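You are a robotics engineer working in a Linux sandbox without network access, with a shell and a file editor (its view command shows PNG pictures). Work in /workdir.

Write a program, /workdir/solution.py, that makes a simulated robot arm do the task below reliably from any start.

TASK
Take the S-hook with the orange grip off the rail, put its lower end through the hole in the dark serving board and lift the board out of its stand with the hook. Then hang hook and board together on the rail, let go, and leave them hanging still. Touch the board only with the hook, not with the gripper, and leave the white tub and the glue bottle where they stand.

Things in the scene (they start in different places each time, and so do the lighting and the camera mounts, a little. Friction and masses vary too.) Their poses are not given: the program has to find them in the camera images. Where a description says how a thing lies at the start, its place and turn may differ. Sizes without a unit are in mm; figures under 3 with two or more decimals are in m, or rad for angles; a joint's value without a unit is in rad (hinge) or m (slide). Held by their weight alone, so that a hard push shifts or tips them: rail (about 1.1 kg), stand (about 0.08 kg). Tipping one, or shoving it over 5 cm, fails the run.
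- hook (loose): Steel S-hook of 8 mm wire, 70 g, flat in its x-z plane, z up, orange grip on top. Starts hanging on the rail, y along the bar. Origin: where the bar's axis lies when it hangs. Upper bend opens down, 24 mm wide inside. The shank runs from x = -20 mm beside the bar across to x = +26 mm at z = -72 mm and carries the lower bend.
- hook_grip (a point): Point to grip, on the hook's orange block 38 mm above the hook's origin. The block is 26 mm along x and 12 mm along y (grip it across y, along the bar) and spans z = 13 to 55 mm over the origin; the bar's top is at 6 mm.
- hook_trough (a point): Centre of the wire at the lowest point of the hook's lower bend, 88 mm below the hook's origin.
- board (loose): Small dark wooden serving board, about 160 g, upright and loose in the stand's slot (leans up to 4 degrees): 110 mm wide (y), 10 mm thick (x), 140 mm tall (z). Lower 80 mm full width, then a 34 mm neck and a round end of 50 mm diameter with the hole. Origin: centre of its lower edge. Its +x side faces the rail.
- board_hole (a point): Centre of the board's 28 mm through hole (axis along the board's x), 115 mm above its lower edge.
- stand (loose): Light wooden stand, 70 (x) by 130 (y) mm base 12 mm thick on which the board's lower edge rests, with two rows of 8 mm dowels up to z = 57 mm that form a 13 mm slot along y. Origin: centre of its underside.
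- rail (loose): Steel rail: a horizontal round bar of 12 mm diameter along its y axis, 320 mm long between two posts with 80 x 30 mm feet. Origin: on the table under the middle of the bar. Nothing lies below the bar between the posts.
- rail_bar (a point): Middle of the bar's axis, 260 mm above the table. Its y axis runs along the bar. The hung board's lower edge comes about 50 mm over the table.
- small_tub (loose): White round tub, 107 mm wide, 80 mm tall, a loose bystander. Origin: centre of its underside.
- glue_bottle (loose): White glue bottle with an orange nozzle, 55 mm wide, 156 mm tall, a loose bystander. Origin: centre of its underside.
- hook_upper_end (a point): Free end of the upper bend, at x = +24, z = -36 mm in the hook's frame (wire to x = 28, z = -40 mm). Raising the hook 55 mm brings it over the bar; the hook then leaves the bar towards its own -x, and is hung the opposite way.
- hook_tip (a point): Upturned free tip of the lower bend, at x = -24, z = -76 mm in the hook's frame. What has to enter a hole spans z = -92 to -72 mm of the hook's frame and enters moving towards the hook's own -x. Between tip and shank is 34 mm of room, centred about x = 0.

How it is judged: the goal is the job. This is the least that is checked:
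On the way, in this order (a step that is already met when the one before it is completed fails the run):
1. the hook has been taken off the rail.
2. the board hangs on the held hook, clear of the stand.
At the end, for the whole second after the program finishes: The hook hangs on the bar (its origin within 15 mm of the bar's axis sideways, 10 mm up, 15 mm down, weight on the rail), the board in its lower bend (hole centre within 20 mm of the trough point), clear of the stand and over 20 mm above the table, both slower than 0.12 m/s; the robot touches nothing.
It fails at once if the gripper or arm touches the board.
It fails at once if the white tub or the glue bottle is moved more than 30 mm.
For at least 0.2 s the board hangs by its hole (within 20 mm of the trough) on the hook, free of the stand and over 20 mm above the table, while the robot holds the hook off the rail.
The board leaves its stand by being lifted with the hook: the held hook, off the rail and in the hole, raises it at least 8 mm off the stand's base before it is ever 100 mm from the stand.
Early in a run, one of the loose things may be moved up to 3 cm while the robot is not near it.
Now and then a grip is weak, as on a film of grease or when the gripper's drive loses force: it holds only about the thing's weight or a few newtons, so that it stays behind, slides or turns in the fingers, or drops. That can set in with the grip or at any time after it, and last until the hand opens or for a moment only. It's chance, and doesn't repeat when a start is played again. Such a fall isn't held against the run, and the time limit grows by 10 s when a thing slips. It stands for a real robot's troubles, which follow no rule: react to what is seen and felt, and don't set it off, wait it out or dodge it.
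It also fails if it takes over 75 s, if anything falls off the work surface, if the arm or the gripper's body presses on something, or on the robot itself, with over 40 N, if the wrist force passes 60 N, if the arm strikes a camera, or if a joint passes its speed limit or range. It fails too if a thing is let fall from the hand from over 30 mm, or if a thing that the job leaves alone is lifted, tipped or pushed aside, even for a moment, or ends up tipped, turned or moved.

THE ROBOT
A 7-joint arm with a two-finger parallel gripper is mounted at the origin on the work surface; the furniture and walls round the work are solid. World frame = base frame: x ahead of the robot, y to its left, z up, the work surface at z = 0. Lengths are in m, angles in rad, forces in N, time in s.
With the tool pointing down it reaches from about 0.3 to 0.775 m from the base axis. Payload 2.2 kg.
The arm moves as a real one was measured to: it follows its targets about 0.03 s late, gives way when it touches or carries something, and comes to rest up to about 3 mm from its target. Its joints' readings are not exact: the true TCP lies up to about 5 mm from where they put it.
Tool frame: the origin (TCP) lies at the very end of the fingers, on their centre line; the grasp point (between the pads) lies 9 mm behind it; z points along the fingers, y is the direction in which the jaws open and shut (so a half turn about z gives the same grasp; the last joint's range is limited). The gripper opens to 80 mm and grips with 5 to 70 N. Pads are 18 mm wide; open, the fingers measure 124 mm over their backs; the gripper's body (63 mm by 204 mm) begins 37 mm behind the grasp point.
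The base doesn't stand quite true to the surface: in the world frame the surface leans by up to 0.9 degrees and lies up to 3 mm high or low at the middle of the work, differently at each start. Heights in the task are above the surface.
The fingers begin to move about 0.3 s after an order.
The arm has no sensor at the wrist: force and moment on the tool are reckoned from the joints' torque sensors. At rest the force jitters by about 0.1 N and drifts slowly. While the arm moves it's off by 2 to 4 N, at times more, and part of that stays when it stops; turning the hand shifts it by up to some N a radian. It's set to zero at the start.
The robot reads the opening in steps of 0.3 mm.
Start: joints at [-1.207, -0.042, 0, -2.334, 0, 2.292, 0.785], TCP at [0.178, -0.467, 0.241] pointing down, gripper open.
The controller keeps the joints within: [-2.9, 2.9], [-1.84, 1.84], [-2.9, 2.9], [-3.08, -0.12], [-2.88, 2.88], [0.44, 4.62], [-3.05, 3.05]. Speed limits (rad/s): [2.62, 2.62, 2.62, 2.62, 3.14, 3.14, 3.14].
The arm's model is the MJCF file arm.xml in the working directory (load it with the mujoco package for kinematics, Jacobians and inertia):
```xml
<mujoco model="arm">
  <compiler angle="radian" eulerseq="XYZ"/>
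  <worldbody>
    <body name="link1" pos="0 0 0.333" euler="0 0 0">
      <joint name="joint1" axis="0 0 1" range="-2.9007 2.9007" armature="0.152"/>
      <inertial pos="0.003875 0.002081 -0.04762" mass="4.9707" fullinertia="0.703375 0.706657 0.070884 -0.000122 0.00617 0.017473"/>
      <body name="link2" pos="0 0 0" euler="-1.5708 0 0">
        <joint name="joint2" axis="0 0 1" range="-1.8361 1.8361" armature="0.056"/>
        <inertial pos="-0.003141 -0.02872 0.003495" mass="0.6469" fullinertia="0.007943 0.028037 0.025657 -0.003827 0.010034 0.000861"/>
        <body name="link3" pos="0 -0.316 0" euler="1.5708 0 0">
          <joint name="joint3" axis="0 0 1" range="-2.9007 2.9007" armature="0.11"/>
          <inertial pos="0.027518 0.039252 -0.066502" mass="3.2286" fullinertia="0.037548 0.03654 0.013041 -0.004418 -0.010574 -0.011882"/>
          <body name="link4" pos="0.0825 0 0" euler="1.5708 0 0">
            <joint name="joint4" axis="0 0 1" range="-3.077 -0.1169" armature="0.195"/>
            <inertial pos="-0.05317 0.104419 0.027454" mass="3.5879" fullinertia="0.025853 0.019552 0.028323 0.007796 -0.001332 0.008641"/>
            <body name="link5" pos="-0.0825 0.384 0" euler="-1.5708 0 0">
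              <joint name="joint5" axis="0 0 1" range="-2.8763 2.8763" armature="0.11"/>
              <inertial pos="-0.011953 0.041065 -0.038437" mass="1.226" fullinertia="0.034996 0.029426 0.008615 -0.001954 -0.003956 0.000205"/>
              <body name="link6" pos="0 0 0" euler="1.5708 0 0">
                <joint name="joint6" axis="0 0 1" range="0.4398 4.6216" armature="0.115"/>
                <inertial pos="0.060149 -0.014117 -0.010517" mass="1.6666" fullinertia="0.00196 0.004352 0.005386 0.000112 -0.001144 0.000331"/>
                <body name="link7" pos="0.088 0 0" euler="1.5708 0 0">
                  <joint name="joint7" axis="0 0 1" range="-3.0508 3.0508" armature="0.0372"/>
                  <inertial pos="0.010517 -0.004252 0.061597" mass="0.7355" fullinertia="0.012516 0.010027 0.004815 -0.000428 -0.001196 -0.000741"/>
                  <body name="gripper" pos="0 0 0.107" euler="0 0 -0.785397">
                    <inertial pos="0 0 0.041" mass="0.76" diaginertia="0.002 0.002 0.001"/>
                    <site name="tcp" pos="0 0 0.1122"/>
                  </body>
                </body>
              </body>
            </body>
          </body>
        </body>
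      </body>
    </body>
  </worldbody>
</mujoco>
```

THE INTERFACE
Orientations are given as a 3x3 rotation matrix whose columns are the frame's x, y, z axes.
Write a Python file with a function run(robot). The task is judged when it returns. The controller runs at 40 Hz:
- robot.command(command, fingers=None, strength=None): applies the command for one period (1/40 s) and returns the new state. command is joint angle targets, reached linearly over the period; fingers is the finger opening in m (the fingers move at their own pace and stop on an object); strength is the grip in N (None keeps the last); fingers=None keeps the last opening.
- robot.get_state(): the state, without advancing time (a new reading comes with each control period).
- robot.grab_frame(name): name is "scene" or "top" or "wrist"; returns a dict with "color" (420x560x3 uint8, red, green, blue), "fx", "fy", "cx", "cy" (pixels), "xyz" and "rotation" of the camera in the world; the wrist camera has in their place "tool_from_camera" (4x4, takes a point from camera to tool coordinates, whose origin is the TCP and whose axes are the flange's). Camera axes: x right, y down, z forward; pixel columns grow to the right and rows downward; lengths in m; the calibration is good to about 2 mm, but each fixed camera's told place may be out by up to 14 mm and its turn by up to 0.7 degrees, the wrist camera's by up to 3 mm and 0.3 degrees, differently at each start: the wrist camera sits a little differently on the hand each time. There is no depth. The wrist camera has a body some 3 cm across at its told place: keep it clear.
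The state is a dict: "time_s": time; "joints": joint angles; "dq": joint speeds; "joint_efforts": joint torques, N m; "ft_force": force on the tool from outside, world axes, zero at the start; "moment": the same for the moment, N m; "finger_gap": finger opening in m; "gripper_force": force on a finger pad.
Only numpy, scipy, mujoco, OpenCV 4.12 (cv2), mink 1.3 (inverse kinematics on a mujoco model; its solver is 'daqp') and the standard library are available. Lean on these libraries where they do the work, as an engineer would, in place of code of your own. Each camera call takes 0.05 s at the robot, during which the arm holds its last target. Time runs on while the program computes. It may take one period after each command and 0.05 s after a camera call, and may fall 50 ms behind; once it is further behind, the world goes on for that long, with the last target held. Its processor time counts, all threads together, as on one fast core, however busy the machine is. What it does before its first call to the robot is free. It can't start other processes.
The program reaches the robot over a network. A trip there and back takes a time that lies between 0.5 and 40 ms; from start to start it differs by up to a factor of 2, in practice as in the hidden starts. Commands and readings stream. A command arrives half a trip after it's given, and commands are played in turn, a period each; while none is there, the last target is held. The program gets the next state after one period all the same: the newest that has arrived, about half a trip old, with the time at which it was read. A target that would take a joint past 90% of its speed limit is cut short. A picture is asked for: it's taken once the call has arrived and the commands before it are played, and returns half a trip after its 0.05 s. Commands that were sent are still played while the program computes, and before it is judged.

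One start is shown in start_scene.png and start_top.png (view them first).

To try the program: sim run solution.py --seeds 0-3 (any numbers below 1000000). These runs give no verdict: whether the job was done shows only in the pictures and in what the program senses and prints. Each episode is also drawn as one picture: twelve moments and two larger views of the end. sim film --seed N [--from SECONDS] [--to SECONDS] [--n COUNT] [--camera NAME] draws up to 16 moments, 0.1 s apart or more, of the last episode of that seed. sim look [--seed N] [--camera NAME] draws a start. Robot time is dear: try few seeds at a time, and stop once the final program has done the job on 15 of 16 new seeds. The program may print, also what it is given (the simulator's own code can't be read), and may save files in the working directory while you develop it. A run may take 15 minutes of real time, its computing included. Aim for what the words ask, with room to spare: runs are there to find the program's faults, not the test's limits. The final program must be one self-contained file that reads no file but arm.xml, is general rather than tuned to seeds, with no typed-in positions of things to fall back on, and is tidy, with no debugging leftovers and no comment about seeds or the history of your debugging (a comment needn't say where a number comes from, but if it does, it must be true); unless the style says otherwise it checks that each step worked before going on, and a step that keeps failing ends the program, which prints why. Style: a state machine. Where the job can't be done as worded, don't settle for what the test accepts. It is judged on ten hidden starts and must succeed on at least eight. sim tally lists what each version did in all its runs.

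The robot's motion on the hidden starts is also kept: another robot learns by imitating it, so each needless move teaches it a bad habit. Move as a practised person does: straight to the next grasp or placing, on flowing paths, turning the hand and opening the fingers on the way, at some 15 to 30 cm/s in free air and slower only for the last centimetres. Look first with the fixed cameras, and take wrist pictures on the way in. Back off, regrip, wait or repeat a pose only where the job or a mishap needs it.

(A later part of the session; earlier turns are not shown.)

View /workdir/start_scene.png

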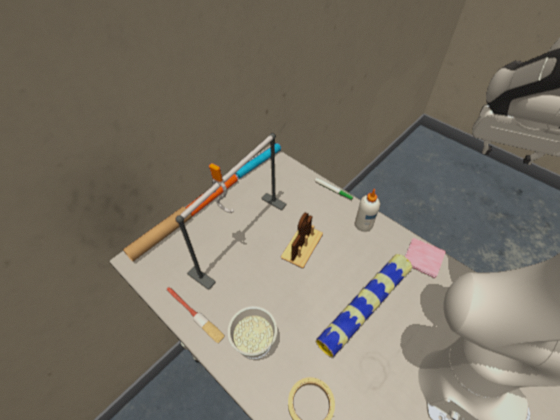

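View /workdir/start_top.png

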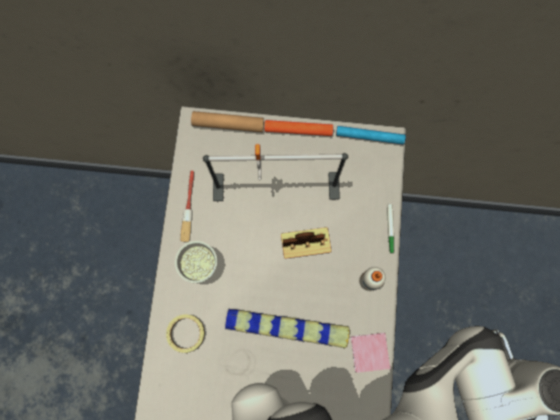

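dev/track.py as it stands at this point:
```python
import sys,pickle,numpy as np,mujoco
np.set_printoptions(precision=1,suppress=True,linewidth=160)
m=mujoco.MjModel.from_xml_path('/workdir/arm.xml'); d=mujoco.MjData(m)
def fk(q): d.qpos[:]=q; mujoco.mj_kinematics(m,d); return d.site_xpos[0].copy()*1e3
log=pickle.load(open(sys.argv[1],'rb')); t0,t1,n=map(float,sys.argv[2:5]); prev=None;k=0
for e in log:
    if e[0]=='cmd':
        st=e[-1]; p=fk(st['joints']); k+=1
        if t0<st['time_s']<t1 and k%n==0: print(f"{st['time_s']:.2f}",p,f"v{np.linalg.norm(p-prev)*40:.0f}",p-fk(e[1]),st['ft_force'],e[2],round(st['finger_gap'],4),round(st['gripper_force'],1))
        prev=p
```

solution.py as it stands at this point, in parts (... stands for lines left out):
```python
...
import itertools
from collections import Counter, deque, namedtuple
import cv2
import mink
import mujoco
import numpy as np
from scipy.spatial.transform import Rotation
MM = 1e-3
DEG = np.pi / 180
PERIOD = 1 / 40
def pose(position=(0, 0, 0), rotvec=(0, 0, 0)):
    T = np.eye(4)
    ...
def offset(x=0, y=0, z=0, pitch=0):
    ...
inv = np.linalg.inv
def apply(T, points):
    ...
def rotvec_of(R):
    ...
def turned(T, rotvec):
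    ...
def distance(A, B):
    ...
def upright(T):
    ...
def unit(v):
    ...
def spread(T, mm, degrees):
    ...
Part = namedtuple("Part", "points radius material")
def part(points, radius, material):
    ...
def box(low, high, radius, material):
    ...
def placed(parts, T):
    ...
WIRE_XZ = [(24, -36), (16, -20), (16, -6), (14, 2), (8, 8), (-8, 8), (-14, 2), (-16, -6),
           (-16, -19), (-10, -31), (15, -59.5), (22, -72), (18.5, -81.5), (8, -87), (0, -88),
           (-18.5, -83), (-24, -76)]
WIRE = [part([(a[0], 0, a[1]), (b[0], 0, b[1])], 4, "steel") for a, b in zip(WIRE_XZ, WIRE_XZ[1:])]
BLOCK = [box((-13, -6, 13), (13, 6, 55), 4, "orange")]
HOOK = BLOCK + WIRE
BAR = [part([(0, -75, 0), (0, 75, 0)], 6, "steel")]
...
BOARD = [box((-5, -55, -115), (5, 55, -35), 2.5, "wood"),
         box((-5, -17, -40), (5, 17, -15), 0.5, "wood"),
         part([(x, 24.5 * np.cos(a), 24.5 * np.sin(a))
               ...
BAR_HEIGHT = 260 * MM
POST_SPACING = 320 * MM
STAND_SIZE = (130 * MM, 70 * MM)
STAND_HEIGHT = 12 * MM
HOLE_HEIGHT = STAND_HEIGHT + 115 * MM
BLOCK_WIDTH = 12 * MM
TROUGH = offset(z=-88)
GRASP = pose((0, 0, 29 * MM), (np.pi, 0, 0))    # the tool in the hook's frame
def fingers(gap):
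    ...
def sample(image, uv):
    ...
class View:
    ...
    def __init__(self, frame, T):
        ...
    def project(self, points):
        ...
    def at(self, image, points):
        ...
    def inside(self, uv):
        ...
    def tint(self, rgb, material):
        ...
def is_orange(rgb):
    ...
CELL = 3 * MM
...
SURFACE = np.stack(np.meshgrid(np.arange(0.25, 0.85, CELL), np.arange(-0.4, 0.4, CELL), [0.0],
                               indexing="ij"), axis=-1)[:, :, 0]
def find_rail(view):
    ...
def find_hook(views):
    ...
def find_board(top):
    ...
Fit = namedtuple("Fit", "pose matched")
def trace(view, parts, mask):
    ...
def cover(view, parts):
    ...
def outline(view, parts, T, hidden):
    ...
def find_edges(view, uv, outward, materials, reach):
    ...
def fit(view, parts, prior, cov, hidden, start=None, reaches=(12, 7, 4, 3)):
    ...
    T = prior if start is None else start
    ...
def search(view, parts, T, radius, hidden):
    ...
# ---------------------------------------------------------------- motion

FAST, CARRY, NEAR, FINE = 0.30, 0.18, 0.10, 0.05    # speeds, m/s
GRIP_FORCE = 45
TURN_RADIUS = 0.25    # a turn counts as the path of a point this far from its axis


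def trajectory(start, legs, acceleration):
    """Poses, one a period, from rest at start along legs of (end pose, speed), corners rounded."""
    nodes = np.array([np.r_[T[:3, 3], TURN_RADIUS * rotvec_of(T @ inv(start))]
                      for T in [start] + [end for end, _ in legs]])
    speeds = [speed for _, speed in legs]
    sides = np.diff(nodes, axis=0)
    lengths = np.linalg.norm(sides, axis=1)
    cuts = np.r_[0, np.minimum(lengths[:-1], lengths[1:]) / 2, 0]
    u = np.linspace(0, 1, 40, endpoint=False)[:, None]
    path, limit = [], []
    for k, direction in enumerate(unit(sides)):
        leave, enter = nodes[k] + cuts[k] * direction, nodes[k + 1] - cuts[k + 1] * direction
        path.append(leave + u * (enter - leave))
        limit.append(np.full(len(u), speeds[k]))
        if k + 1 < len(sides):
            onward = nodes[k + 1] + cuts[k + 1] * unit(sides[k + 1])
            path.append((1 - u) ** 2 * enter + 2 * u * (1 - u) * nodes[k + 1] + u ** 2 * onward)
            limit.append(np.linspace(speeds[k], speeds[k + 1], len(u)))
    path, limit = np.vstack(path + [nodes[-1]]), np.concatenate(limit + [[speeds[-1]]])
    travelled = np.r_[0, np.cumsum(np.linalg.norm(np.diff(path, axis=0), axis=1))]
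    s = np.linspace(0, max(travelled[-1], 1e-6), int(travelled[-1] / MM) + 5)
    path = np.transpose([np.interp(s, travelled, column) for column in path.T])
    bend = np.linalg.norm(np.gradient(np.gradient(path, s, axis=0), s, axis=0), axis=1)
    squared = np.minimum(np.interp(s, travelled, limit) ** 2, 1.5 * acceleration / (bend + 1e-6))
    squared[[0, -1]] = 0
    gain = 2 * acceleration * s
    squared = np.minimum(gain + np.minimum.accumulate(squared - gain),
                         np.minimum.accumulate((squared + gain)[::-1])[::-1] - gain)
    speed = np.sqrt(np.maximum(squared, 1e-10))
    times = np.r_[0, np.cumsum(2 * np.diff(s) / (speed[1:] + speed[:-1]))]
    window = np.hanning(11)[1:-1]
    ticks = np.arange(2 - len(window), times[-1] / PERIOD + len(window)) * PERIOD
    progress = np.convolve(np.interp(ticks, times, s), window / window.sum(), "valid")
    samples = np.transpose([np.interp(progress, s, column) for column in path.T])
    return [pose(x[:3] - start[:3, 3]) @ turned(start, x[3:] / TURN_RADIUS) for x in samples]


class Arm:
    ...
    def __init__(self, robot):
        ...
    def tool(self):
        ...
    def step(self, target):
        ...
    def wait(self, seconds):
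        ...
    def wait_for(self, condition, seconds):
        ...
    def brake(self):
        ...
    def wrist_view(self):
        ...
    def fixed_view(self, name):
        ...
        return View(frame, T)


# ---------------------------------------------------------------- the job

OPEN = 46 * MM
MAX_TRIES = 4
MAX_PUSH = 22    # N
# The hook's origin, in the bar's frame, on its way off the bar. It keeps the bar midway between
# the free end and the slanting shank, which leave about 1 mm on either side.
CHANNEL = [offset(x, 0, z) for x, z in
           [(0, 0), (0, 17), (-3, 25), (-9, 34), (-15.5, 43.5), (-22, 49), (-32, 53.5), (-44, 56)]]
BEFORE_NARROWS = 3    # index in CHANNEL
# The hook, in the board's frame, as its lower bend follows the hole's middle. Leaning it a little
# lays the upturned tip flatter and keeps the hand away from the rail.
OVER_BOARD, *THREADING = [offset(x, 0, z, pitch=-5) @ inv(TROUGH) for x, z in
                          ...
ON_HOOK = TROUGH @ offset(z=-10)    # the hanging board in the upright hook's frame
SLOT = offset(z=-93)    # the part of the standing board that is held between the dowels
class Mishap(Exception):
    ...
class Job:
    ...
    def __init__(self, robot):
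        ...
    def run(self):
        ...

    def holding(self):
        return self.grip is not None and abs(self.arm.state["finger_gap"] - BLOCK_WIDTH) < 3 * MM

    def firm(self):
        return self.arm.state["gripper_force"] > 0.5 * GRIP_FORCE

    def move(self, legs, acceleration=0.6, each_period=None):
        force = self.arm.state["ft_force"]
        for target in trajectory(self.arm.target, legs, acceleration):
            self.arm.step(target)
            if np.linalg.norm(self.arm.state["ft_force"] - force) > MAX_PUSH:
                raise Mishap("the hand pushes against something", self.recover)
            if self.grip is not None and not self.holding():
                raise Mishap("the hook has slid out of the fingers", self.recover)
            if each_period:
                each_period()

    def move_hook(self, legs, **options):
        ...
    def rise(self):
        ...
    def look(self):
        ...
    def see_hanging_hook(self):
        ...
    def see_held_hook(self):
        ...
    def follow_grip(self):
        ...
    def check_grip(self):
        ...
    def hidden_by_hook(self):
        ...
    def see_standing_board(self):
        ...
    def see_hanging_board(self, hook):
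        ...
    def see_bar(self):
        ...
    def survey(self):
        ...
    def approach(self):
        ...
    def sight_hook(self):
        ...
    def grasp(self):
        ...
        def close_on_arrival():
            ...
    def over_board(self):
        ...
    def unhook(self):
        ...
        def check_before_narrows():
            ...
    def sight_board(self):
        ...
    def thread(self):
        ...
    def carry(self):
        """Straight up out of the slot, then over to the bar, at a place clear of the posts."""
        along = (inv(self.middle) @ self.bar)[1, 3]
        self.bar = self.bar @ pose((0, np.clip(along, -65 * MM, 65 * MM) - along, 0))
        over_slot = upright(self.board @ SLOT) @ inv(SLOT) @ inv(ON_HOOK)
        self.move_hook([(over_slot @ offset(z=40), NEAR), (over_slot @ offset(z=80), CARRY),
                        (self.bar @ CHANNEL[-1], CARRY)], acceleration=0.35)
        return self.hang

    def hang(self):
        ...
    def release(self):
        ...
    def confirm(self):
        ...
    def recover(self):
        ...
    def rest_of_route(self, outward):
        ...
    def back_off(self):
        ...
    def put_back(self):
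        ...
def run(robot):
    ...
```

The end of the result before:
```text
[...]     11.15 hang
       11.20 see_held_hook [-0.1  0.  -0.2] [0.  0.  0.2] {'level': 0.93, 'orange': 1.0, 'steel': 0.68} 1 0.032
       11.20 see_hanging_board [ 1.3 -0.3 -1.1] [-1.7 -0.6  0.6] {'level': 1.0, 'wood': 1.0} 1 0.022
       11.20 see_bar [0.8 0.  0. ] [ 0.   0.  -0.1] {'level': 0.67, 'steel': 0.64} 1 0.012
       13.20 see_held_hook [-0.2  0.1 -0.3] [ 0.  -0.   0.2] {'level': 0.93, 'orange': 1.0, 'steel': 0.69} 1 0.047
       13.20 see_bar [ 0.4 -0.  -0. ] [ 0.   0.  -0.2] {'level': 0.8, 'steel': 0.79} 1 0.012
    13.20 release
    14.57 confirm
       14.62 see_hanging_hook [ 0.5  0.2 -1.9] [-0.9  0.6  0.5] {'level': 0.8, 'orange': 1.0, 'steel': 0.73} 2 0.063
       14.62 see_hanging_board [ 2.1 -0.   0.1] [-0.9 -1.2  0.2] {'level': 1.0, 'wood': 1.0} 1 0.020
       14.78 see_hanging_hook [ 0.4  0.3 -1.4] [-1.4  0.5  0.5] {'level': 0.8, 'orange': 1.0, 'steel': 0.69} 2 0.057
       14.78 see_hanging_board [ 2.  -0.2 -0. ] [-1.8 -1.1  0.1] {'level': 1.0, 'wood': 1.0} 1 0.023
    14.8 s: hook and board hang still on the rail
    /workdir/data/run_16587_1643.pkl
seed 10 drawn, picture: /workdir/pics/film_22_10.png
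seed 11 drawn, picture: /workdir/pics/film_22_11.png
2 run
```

```bash
cd /workdir; echo "unhook 1.7 1 0.0125" > dev/inject.txt; sim run dev/rec.py --seeds 12; python dev/track.py $(ls -t data/run_* | head -1) 6.5 7.5 1
```

```text
seed 12: ran (17.21 s, 0.21 s of it while the program computed)
  peaks (forces smoothed over 0.04 s; joint_speed as a share of its limit): {'wrist_N': 3.87, 'joint_speed': 0.22}
  printed:
    0.00 survey
    0.00 approach
    3.03 sight_hook
       3.09 see_hanging_hook [14.9 -4.8  3.1] [-0.2  1.7 -1.5] {'level': 0.75, 'orange': 1.0, 'steel': 0.6} 2 0.060
       3.09 see_standing_board [  5.5 -11.4  -0.6] [-0.6 -0.9  0.4] {'level': 0.91, 'wood': 0.91} 1 0.036
    3.09 grasp
       4.69 see_held_hook [-1.  -0.1  0.9] [-0.1 -0.7  0.1] {'level': 0.93, 'orange': 0.97, 'steel': 0.75} 1 0.036
    4.69 unhook
       5.64 see_held_hook [-0.1  0.  -0.2] [-0. -0.  0.] {'level': 0.93, 'orange': 0.97, 'steel': 0.62} 1 0.025
    7.82 sight_board
       7.87 see_held_hook [-0.   0.1 -1.3] [ 0.1  0.  -0.1] {'level': 1.0, 'orange': 1.0, 'steel': 0.79} 1 0.025
       7.87 see_standing_board [-1.2 -0.1  1.1] [ 0.7  0.1 -0.6] {'level': 0.92, 'wood': 0.94} 1 0.033
    7.87 thread
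       9.82 see_held_hook [-0.3  0.1 -1.5] [0.1 0.3 0.1] {'level': 1.0, 'orange': 1.0, 'steel': 0.73} 1 0.024
       9.82 see_hanging_board [-1.5 -0.3 -1.3] [ 0.8 -2.   0. ] {'level': 0.91, 'wood': 0.93} 1 0.027
    9.82 carry
    12.20 hang
       12.25 see_held_hook [-0.1  0.2 -1.4] [ 0.2  0.2 -0. ] {'level': 0.93, 'orange': 1.0, 'steel': 0.72} 1 0.042
       12.25 see_hanging_board [-1.1  1.  -1.6] [6.  1.1 0.4] {'level': 1.0, 'wood': 1.0} 1 0.027
       12.25 see_bar [1. 0. 0.] [ 0.   0.  -0.1] {'level': 0.67, 'steel': 0.64} 1 0.019
       14.25 see_held_hook [-0.3  0.2 -1.8] [0.1 0.1 0. ] {'level': 0.93, 'orange': 1.0, 'steel': 0.69} 1 0.023
       14.25 see_bar [ 0.2 -0.  -0. ] [ 0.   0.  -0.1] {'level': 0.88, 'steel': 0.86} 1 0.012
    14.25 release
    15.62 confirm
       15.68 see_hanging_hook [ 0.7  0.7 -0.6] [ 1.9 -1.7 -0.8] {'level': 0.9, 'orange': 0.98, 'steel': 0.77} 2 0.054
       15.68 see_hanging_board [-0.3 -0.6 -0.5] [ 3.  -0.7  0.4] {'level': 1.0, 'wood': 1.0} 1 0.022
       15.83 see_hanging_hook [ 0.8  0.6 -0.5] [ 1.1 -1.8 -0.5] {'level': 0.91, 'orange': 1.0, 'steel': 0.77} 2 0.061
       15.83 see_hanging_board [-0.3 -0.6 -0.3] [ 2.2 -0.8  0.2] {'level': 1.0, 'wood': 1.0} 1 0.019
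    15.8 s: hook and board hang still on the rail
    /workdir/data/run_16639_1693.pkl
seed 12 drawn, picture: /workdir/pics/film_23_12.png
1 run
6.52 [548.5 -37.3 345.4] v141 [-1.8 -6.2  1.9] [-2.1 -3.1  0.6] 0.0 0.0117 45.0
6.54 [549.  -33.5 343.9] v162 [-1.4 -6.1  1.6] [-0.9 -2.4 -0.4] 0.0 0.0117 45.0
6.57 [549.5 -29.4 342.2] v178 [-1.  -5.8  1.3] [-1.4 -1.8 -0.4] 0.0 0.0117 45.0
6.59 [550.  -25.  340.6] v190 [-0.6 -5.4  1. ] [-0.8 -2.2 -1.5] 0.0 0.0117 45.0
6.62 [550.4 -20.4 338.9] v196 [-0.2 -4.9  0.7] [-0.6 -1.3 -0.1] 0.0 0.0117 45.0
6.64 [550.6 -15.7 337.3] v197 [-0.  -4.5  0.5] [-0.9 -1.4 -0.1] 0.0 0.0117 45.0
6.67 [550.8 -11.  335.8] v198 [ 0.1 -4.   0.4] [-0.3 -1.5 -1. ] 0.0 0.0117 45.0
6.69 [550.9  -6.4 334.3] v194 [ 0.1 -3.6  0.3] [-0.9 -1.3 -0.2] 0.0 0.0117 45.0
6.72 [551.   -2.  332.9] v187 [ 0.2 -3.4  0.3] [-1.2 -0.7  1. ] 0.0 0.0117 45.0
6.74 [551.    2.4 331.4] v182 [ 0.1 -3.3  0.3] [-0.2 -0.5  0.8] 0.0 0.0122 0.0
6.77 [551.    6.6 330.1] v179 [ 0.1 -3.2  0.4] [-1.4 -1.3  0.3] 0.0 0.0117 42.5
6.79 [551.   10.8 328.7] v174 [ 0.  -3.3  0.4] [-0.5 -0.5 -0.4] 0.0 0.0117 45.0
6.82 [550.9  14.8 327.4] v171 [-0.1 -3.4  0.5] [ 0.3 -2.3 -0.8] 0.0 0.0117 45.0
6.84 [550.9  18.9 326.1] v170 [-0.2 -3.6  0.6] [ 0.1 -0.1 -1.9] 0.0 0.0117 45.0
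6.87 [550.8  22.9 324.8] v170 [-0.4 -3.8  0.8] [-1.8 -2.4 -0.6] 0.0 0.0117 45.0
6.89 [550.7  27.1 323.5] v174 [-0.6 -3.8  0.9] [-0.2 -0.6 -0.3] 0.0 0.0117 45.0
6.92 [550.6  31.2 322.2] v172 [-0.7 -3.9  1. ] [ 0.2 -1.1  0.8] 0.0 0.0117 45.0
6.94 [550.5  35.4 320.9] v177 [-0.8 -3.9  1.1] [-0.5 -1.1 -0.2] 0.0 0.0117 45.0
6.97 [550.4  39.7 319.6] v178 [-0.9 -3.9  1.2] [0.8 0.1 0.3] 0.0 0.0117 45.0
6.99 [550.4  43.9 318.2] v179 [-1.  -3.9  1.2] [-0.4 -0.1 -0.5] 0.0 0.0117 45.0
7.02 [550.5  48.2 316.8] v181 [-1.  -3.8  1.2] [-0.4 -1.3 -0.1] 0.0 0.0117 45.0
7.04 [550.5  52.5 315.3] v182 [-1.  -3.7  1.2] [-1.  -0.  -0.9] 0.0 0.0117 45.0
7.07 [550.6  56.8 313.8] v182 [-1.  -3.6  1.1] [-1.1 -0.8 -0.6] 0.0 0.0117 45.0
7.09 [550.7  61.1 312.3] v181 [-1.  -3.6  1. ] [ 0.3 -2.4  0.1] 0.0 0.0117 45.0
7.12 [550.8  65.3 310.8] v179 [-0.9 -3.6  0.9] [-1.3 -1.3 -0.8] 0.0 0.0117 45.0
7.14 [550.9  69.6 309.3] v180 [-0.9 -3.6  0.8] [-0.7 -1.2 -1.2] 0.0 0.0117 45.0
7.17 [551.   73.7 307.8] v177 [-0.9 -3.6  0.8] [-1.7 -0.8 -0.7] 0.0 0.0117 45.0
7.19 [551.   77.9 306.3] v177 [-0.9 -3.7  0.7] [-0.5 -0.7  0.5] 0.0 0.0117 45.0
7.22 [551.1  82.1 304.9] v176 [-0.9 -3.7  0.7] [-1.8  0.2  0.7] 0.0 0.0117 45.0
7.24 [551.1  86.2 303.5] v175 [-0.9 -3.8  0.7] [-0.4 -1.2  0.5] 0.0 0.0117 45.0
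7.27 [551.2  90.4 302.1] v177 [-0.9 -3.8  0.8] [-2.  -1.2 -0.9] 0.0 0.0117 45.0
7.29 [551.2  94.6 300.7] v176 [-0.9 -3.8  0.8] [-2.3 -0.9 -0.7] 0.0 0.0117 45.0
7.32 [551.2  98.8 299.4] v176 [-1.  -3.8  0.8] [-2.3 -1.3 -0. ] 0.0 0.0117 45.0
7.34 [551.2 103.  298. ] v177 [-1.  -3.7  0.9] [-0.6 -1.8 -0.2] 0.0 0.0117 45.0
7.37 [551.3 107.1 296.6] v176 [-1.1 -3.4  0.8] [-0.9 -1.4 -0.5] 0.0 0.0117 45.0
7.39 [551.3 111.2 295.3] v172 [-1.1 -3.   0.7] [-0.7 -1.2  0.2] 0.0 0.0117 45.0
7.42 [551.3 115.1 293.9] v166 [-1.1 -2.5  0.5] [-1.  -1.5 -0.2] 0.0 0.0117 45.0
7.44 [551.3 118.9 292.6] v158 [-1.1 -1.9  0.2] [-1.  -1.7  1.1] 0.0 0.0117 45.0
7.47 [551.3 122.3 291.4] v145 [-1.1 -1.2 -0.1] [-1.5 -0.8 -0.6] 0.0 0.0117 45.0
7.49 [551.4 125.3 290.3] v130 [-1.1 -0.5 -0.4] [-1.9 -0.4 -0.9] 0.0 0.0117 45.0
```

```bash
cd /workdir; python - <<'E'
s=open('solution.py').read()
s=s.replace('''def trajectory(start, legs, acceleration):
    """Poses, one a period, from rest at start along legs of (end pose, speed), corners rounded."""''','''def trajectory(start, legs, acceleration=0.6, swing_period=0):
    """Poses, one a period, from rest at start along legs of (end pose, speed), corners rounded.

    With a swing_period, half of all but the vertical motion comes half a swing late, so that a
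    hanging load is not set swinging.
    """''')
s=s.replace('''    return [pose(x[:3] - start''','''    late = round(swing_period / 2 / PERIOD)
    first, second = (np.pad(samples, (pad, (0, 0)), "edge") for pad in ((0, late), (late, 0)))
    samples = first + (second - first) * (0.5, 0.5, 0, 0.5, 0.5, 0.5)
    return [pose(x[:3] - start''')
s=s.replace("def move(self, legs, acceleration=0.6, each_period=None):","def move(self, legs, each_period=None, **timing):").replace("trajectory(self.arm.target, legs, acceleration):","trajectory(self.arm.target, legs, **timing):")
s=s.replace("(self.bar @ CHANNEL[-1], CARRY)], acceleration=0.35)","(self.bar @ CHANNEL[-1], CARRY)], swing_period=BOARD_SWING)")
s=s.replace("MAX_PUSH = 22    # N\n","MAX_PUSH = 22    # N\nBOARD_SWING = 0.65    # s, period of the board as a pendulum\n")
open('solution.py','w').write(s)
E
echo "unhook 1.7 2 0.013" > dev/inject.txt; sim run dev/rec.py --seeds 13;  echo "thread 1.35 3 0.013" > dev/inject.txt; sim run dev/rec.py --seeds 14
```

```text
seed 13: ran (27.26 s, 0.51 s of it while the program computed)
  peaks (forces smoothed over 0.04 s; joint_speed as a share of its limit): {'wrist_N': 4.08, 'joint_speed': 0.32}
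  printed:
    0.00 survey
    0.00 approach
    3.37 sight_hook
       3.42 see_hanging_hook [ 6.9 -7.3 -1.4] [-0.   3.3  0.9] {'level': 0.76, 'orange': 1.0, 'steel': 0.66} 2 0.051
       3.42 see_standing_board [-11.   -8.2  -2. ] [ 0.1  0.1 -0.1] {'level': 0.88, 'wood': 0.9} 1 0.028
    3.42 grasp
       5.03 see_held_hook [-1.7 -1.1  0.1] [ 0.2 -0.2 -0.1] {'level': 0.93, 'orange': 1.0, 'steel': 0.66} 1 0.028
    5.03 unhook
       6.05 see_held_hook [ 0.1 -0.1  0.1] [-0.1 -0.1 -0.1] {'level': 0.87, 'orange': 1.0, 'steel': 0.49} 1 0.023
    8.28 sight_board
       8.32 see_held_hook [ -0.1  -0.3 -16.3] [-0.1  0.4  0.4] {'level': 0.28, 'orange': 0.62, 'steel': 0.22} 16 0.439
    8.3 s, sight_board: the hook has slipped 16 mm in the fingers
    8.72 recover
    8.72 put_back
       8.78 see_held_hook [-0.1  0.  -0.3] [-0.  -0.1  0. ] {'level': 0.94, 'orange': 1.0, 'steel': 0.65} 1 0.032
    10.70 hang
       10.75 see_held_hook [ 0.  -0.  -0.5] [-0.1 -0.4 -0.1] {'level': 0.95, 'orange': 1.0, 'steel': 0.57} 1 0.019
       10.75 see_bar [ 1.6 -0.   0. ] [0.  0.  0.2] {'level': 0.78, 'steel': 0.75} 1 0.004
       12.76 see_held_hook [-0.1 -0.1 -0.2] [-0.1 -0.  -0. ] {'level': 0.89, 'orange': 1.0, 'steel': 0.5} 1 0.030
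       12.76 see_bar [ 0.7  0.  -0. ] [0.  0.  0.1] {'level': 0.86, 'steel': 0.83} 1 0.012
    12.76 release
    13.41 sight_hook
       13.46 see_hanging_hook [ 0.6  0.1 -0.2] [0.1 2.6 0. ] {'level': 0.81, 'orange': 1.0, 'steel': 0.74} 2 0.054
       13.46 see_standing_board [0.5 0.  1.9] [-0.1 -0.2 -0.1] {'level': 0.75, 'wood': 0.82} 1 0.027
    13.46 grasp
       14.33 see_held_hook [-0.9 -1.1 -0.5] [ 0.2 -0.  -0.2] {'level': 0.93, 'orange': 1.0, 'steel': 0.67} 1 0.029
    14.33 unhook
       15.38 see_held_hook [ 0.  -0.   0.3] [ 0.   0.2 -0.1] {'level': 0.93, 'orange': 1.0, 'steel': 0.53} 1 0.025
    17.58 sight_board
       17.63 see_held_hook [-0.1  0.   0.3] [0.1 0.3 0.3] {'level': 0.86, 'orange': 1.0, 'steel': 0.66} 1 0.027
       17.63 see_standing_board [ 0.3 -0.7  0.3] [ 0.1  0.1 -0.1] {'level': 0.89, 'wood': 0.93} 1 0.024
    17.63 thread
       19.58 see_held_hook [ 0.3 -0.   0.8] [ 0.2 -0.1  0.3] {'level': 1.0, 'orange': 1.0, 'steel': 0.68} 1 0.032
       19.58 see_hanging_board [-2.4 -0.   1. ] [ 1.1 -0.4 -0.1] {'level': 0.87, 'wood': 0.9} 1 0.020
    19.58 carry
    22.28 hang
       22.34 see_held_hook [ 0.4 -0.   0.6] [ 0.2 -0.1  0.2] {'level': 0.93, 'orange': 1.0, 'steel': 0.69} 1 0.031
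       22.34 see_hanging_board [-1.5 -0.3  0.9] [ 0.5  1.6 -0.4] {'level': 1.0, 'wood': 1.0} 1 0.015
       22.34 see_bar [ 2.  0. -0.] [0.  0.  0.3] {'level': 0.78, 'steel': 0.75} 1 0.011
       24.34 see_held_hook [ 0.3 -0.   0.6] [ 0.2 -0.1  0.2] {'level': 0.93, 'orange': 1.0, 'steel': 0.66} 1 0.024
       24.34 see_bar [ 0.4  0.  -0. ] [0.  0.  0.3] {'level': 0.9, 'steel': 0.88} 1 0.008
    24.34 release
    25.69 confirm
       25.74 see_hanging_hook [ 1.6  0.  -0.4] [ 0.2 -3.   0.1] {'level': 0.85, 'orange': 1.0, 'steel': 0.79} 2 0.052
       25.74 see_hanging_board [-1.9 -0.5  0.5] [ 0.7  0.3 -0.4] {'level': 0.94, 'wood': 0.95} 1 0.020
       25.89 see_hanging_hook [1.6 0.  0.2] [ 0.2 -3.1  0.2] {'level': 0.83, 'orange': 1.0, 'steel': 0.73} 2 0.039
       25.89 see_hanging_board [-2.  -0.4  0.8] [ 0.9  0.2 -0.3] {'level': 0.93, 'wood': 0.95} 1 0.012
    25.9 s: hook and board hang still on the rail
    /workdir/data/run_16710_1736.pkl
seed 13 drawn, picture: /workdir/pics/film_24_13.png
1 run
seed 14: ran (29.09 s, 0.42 s of it while the program computed)
  peaks (forces smoothed over 0.04 s; joint_speed as a share of its limit): {'wrist_N': 6.14, 'joint_speed': 0.24}
  printed:
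    0.00 survey
    0.00 approach
    3.41 sight_hook
       3.47 see_hanging_hook [  6.3 -18.6  -0.3] [-0.4  2.4  0.5] {'level': 0.78, 'orange': 0.96, 'steel': 0.72} 2 0.049
       3.47 see_standing_board [12.6 -8.1 -0. ] [ 0.4 -0.3 -0.1] {'level': 0.85, 'wood': 0.89} 1 0.035
    3.47 grasp
       4.97 see_held_hook [-1.3 -0.8  0.1] [ 0.2 -0.6  0.1] {'level': 0.93, 'orange': 1.0, 'steel': 0.67} 1 0.031
    4.97 unhook
       5.94 see_held_hook [ 0.2 -0.   0.4] [ 0.   0.1 -0. ] {'level': 0.87, 'orange': 1.0, 'steel': 0.55} 1 0.026
    7.94 sight_board
       7.99 see_held_hook [ 0.  -0.1  0.2] [-0.   0.1  0.1] {'level': 0.64, 'orange': 1.0, 'steel': 0.58} 1 0.031
       7.99 see_standing_board [-0.9 -0.  -1. ] [-0.1 -0.5 -0.5] {'level': 0.88, 'wood': 0.93} 1 0.027
    7.99 thread
       9.99 see_held_hook [ -0.8  -0.5 -23.8] [-0.2  0.8 -0.1] {'level': 0.24, 'orange': 0.56, 'steel': 0.19} 16 0.477
    10.0 s, thread: the hook has slipped 24 mm in the fingers
    10.37 recover
    10.37 put_back
       10.42 see_held_hook [-0.2  0.2 -0.6] [ 0.1 -0.1  0.1] {'level': 0.94, 'orange': 0.98, 'steel': 0.69} 1 0.038
    13.04 hang
       13.10 see_held_hook [-0.3  0.2 -1. ] [ 0.  -0.2  0.1] {'level': 0.94, 'orange': 1.0, 'steel': 0.62} 1 0.030
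       13.10 see_bar [ 1.9 -0.  -0. ] [ 0.   0.  -0.1] {'level': 0.85, 'steel': 0.82} 1 0.011
       15.10 see_held_hook [ 0.7  0.2 -1. ] [ 0.  -1.5  0.1] {'level': 0.89, 'orange': 1.0, 'steel': 0.61} 1 0.031
       15.10 see_bar [ 1.4 -0.  -0. ] [ 0.   0.  -0.2] {'level': 0.82, 'steel': 0.79} 1 0.012
    15.10 release
    15.75 sight_hook
       15.80 see_hanging_hook [ 1.2  0.1 -0.2] [-0.6  2.3  0. ] {'level': 0.81, 'orange': 1.0, 'steel': 0.72} 2 0.051
       15.80 see_standing_board [ 2.  -0.4  0.2] [ 0.2  0.7 -0.1] {'level': 0.71, 'wood': 0.73} 1 0.031
    15.80 grasp
       16.82 see_held_hook [-0.5 -0.5  0.1] [ 0.2 -0.7  0. ] {'level': 0.88, 'orange': 1.0, 'steel': 0.68} 1 0.032
    16.82 unhook
       17.80 see_held_hook [ 0.2 -0.   0.4] [ 0.   0.1 -0.1] {'level': 0.88, 'orange': 1.0, 'steel': 0.52} 1 0.028
    19.82 sight_board
       19.88 see_held_hook [ 0.1 -0.1  0.3] [0.  0.2 0. ] {'level': 0.71, 'orange': 1.0, 'steel': 0.64} 1 0.027
       19.88 see_standing_board [-1.5  0.5 -0.4] [-0.2 -0.7  0.2] {'level': 0.89, 'wood': 0.93} 1 0.024
    19.88 thread
       21.86 see_held_hook [ 0.2 -0.   0.2] [ 0.  -0.3 -0. ] {'level': 1.0, 'orange': 1.0, 'steel': 0.73} 1 0.031
       21.86 see_hanging_board [-2.3 -0.1  0.4] [ 0.5 -1.3  0.1] {'level': 0.85, 'wood': 0.89} 1 0.019
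    21.86 carry
    24.06 hang
       24.11 see_held_hook [ 0.2 -0.   0.4] [ 0.1  0.1 -0.1] {'level': 0.88, 'orange': 1.0, 'steel': 0.72} 1 0.027
       24.11 see_hanging_board [ 0.  -0.3  0.5] [ 0.4  0.7 -0.5] {'level': 1.0, 'wood': 1.0} 1 0.016
       24.11 see_bar [ 3. -0. -0.] [ 0.   0.  -0.2] {'level': 0.87, 'steel': 0.84} 1 0.008
       26.11 see_held_hook [ 0.2 -0.   0.5] [ 0.1  0.1 -0.1] {'level': 0.88, 'orange': 1.0, 'steel': 0.68} 1 0.028
       26.11 see_bar [ 1.9 -0.  -0. ] [ 0.   0.  -0.3] {'level': 0.92, 'steel': 0.9} 1 0.012
    26.11 release
    27.48 confirm
       27.53 see_hanging_hook [ 2.6  0.2 -0.4] [-0.2  0.4 -0.2] {'level': 0.84, 'orange': 1.0, 'steel': 0.73} 2 0.048
       27.53 see_hanging_board [ 1.4 -0.4 -0.1] [ 0.1 -0.6 -0.3] {'level': 0.98, 'wood': 0.98} 1 0.016
       27.68 see_hanging_hook [ 2.7  0.2 -0.1] [-0.3  0.7 -0.2] {'level': 0.84, 'orange': 1.0, 'steel': 0.72} 2 0.046
       27.68 see_hanging_board [ 1.4 -0.5  0.1] [ 0.1 -0.3 -0.3] {'level': 0.93, 'wood': 0.95} 1 0.020
    27.7 s: hook and board hang still on the rail
    /workdir/data/run_16772_1755.pkl
seed 14 drawn, picture: /workdir/pics/film_25_14.png
1 run
```

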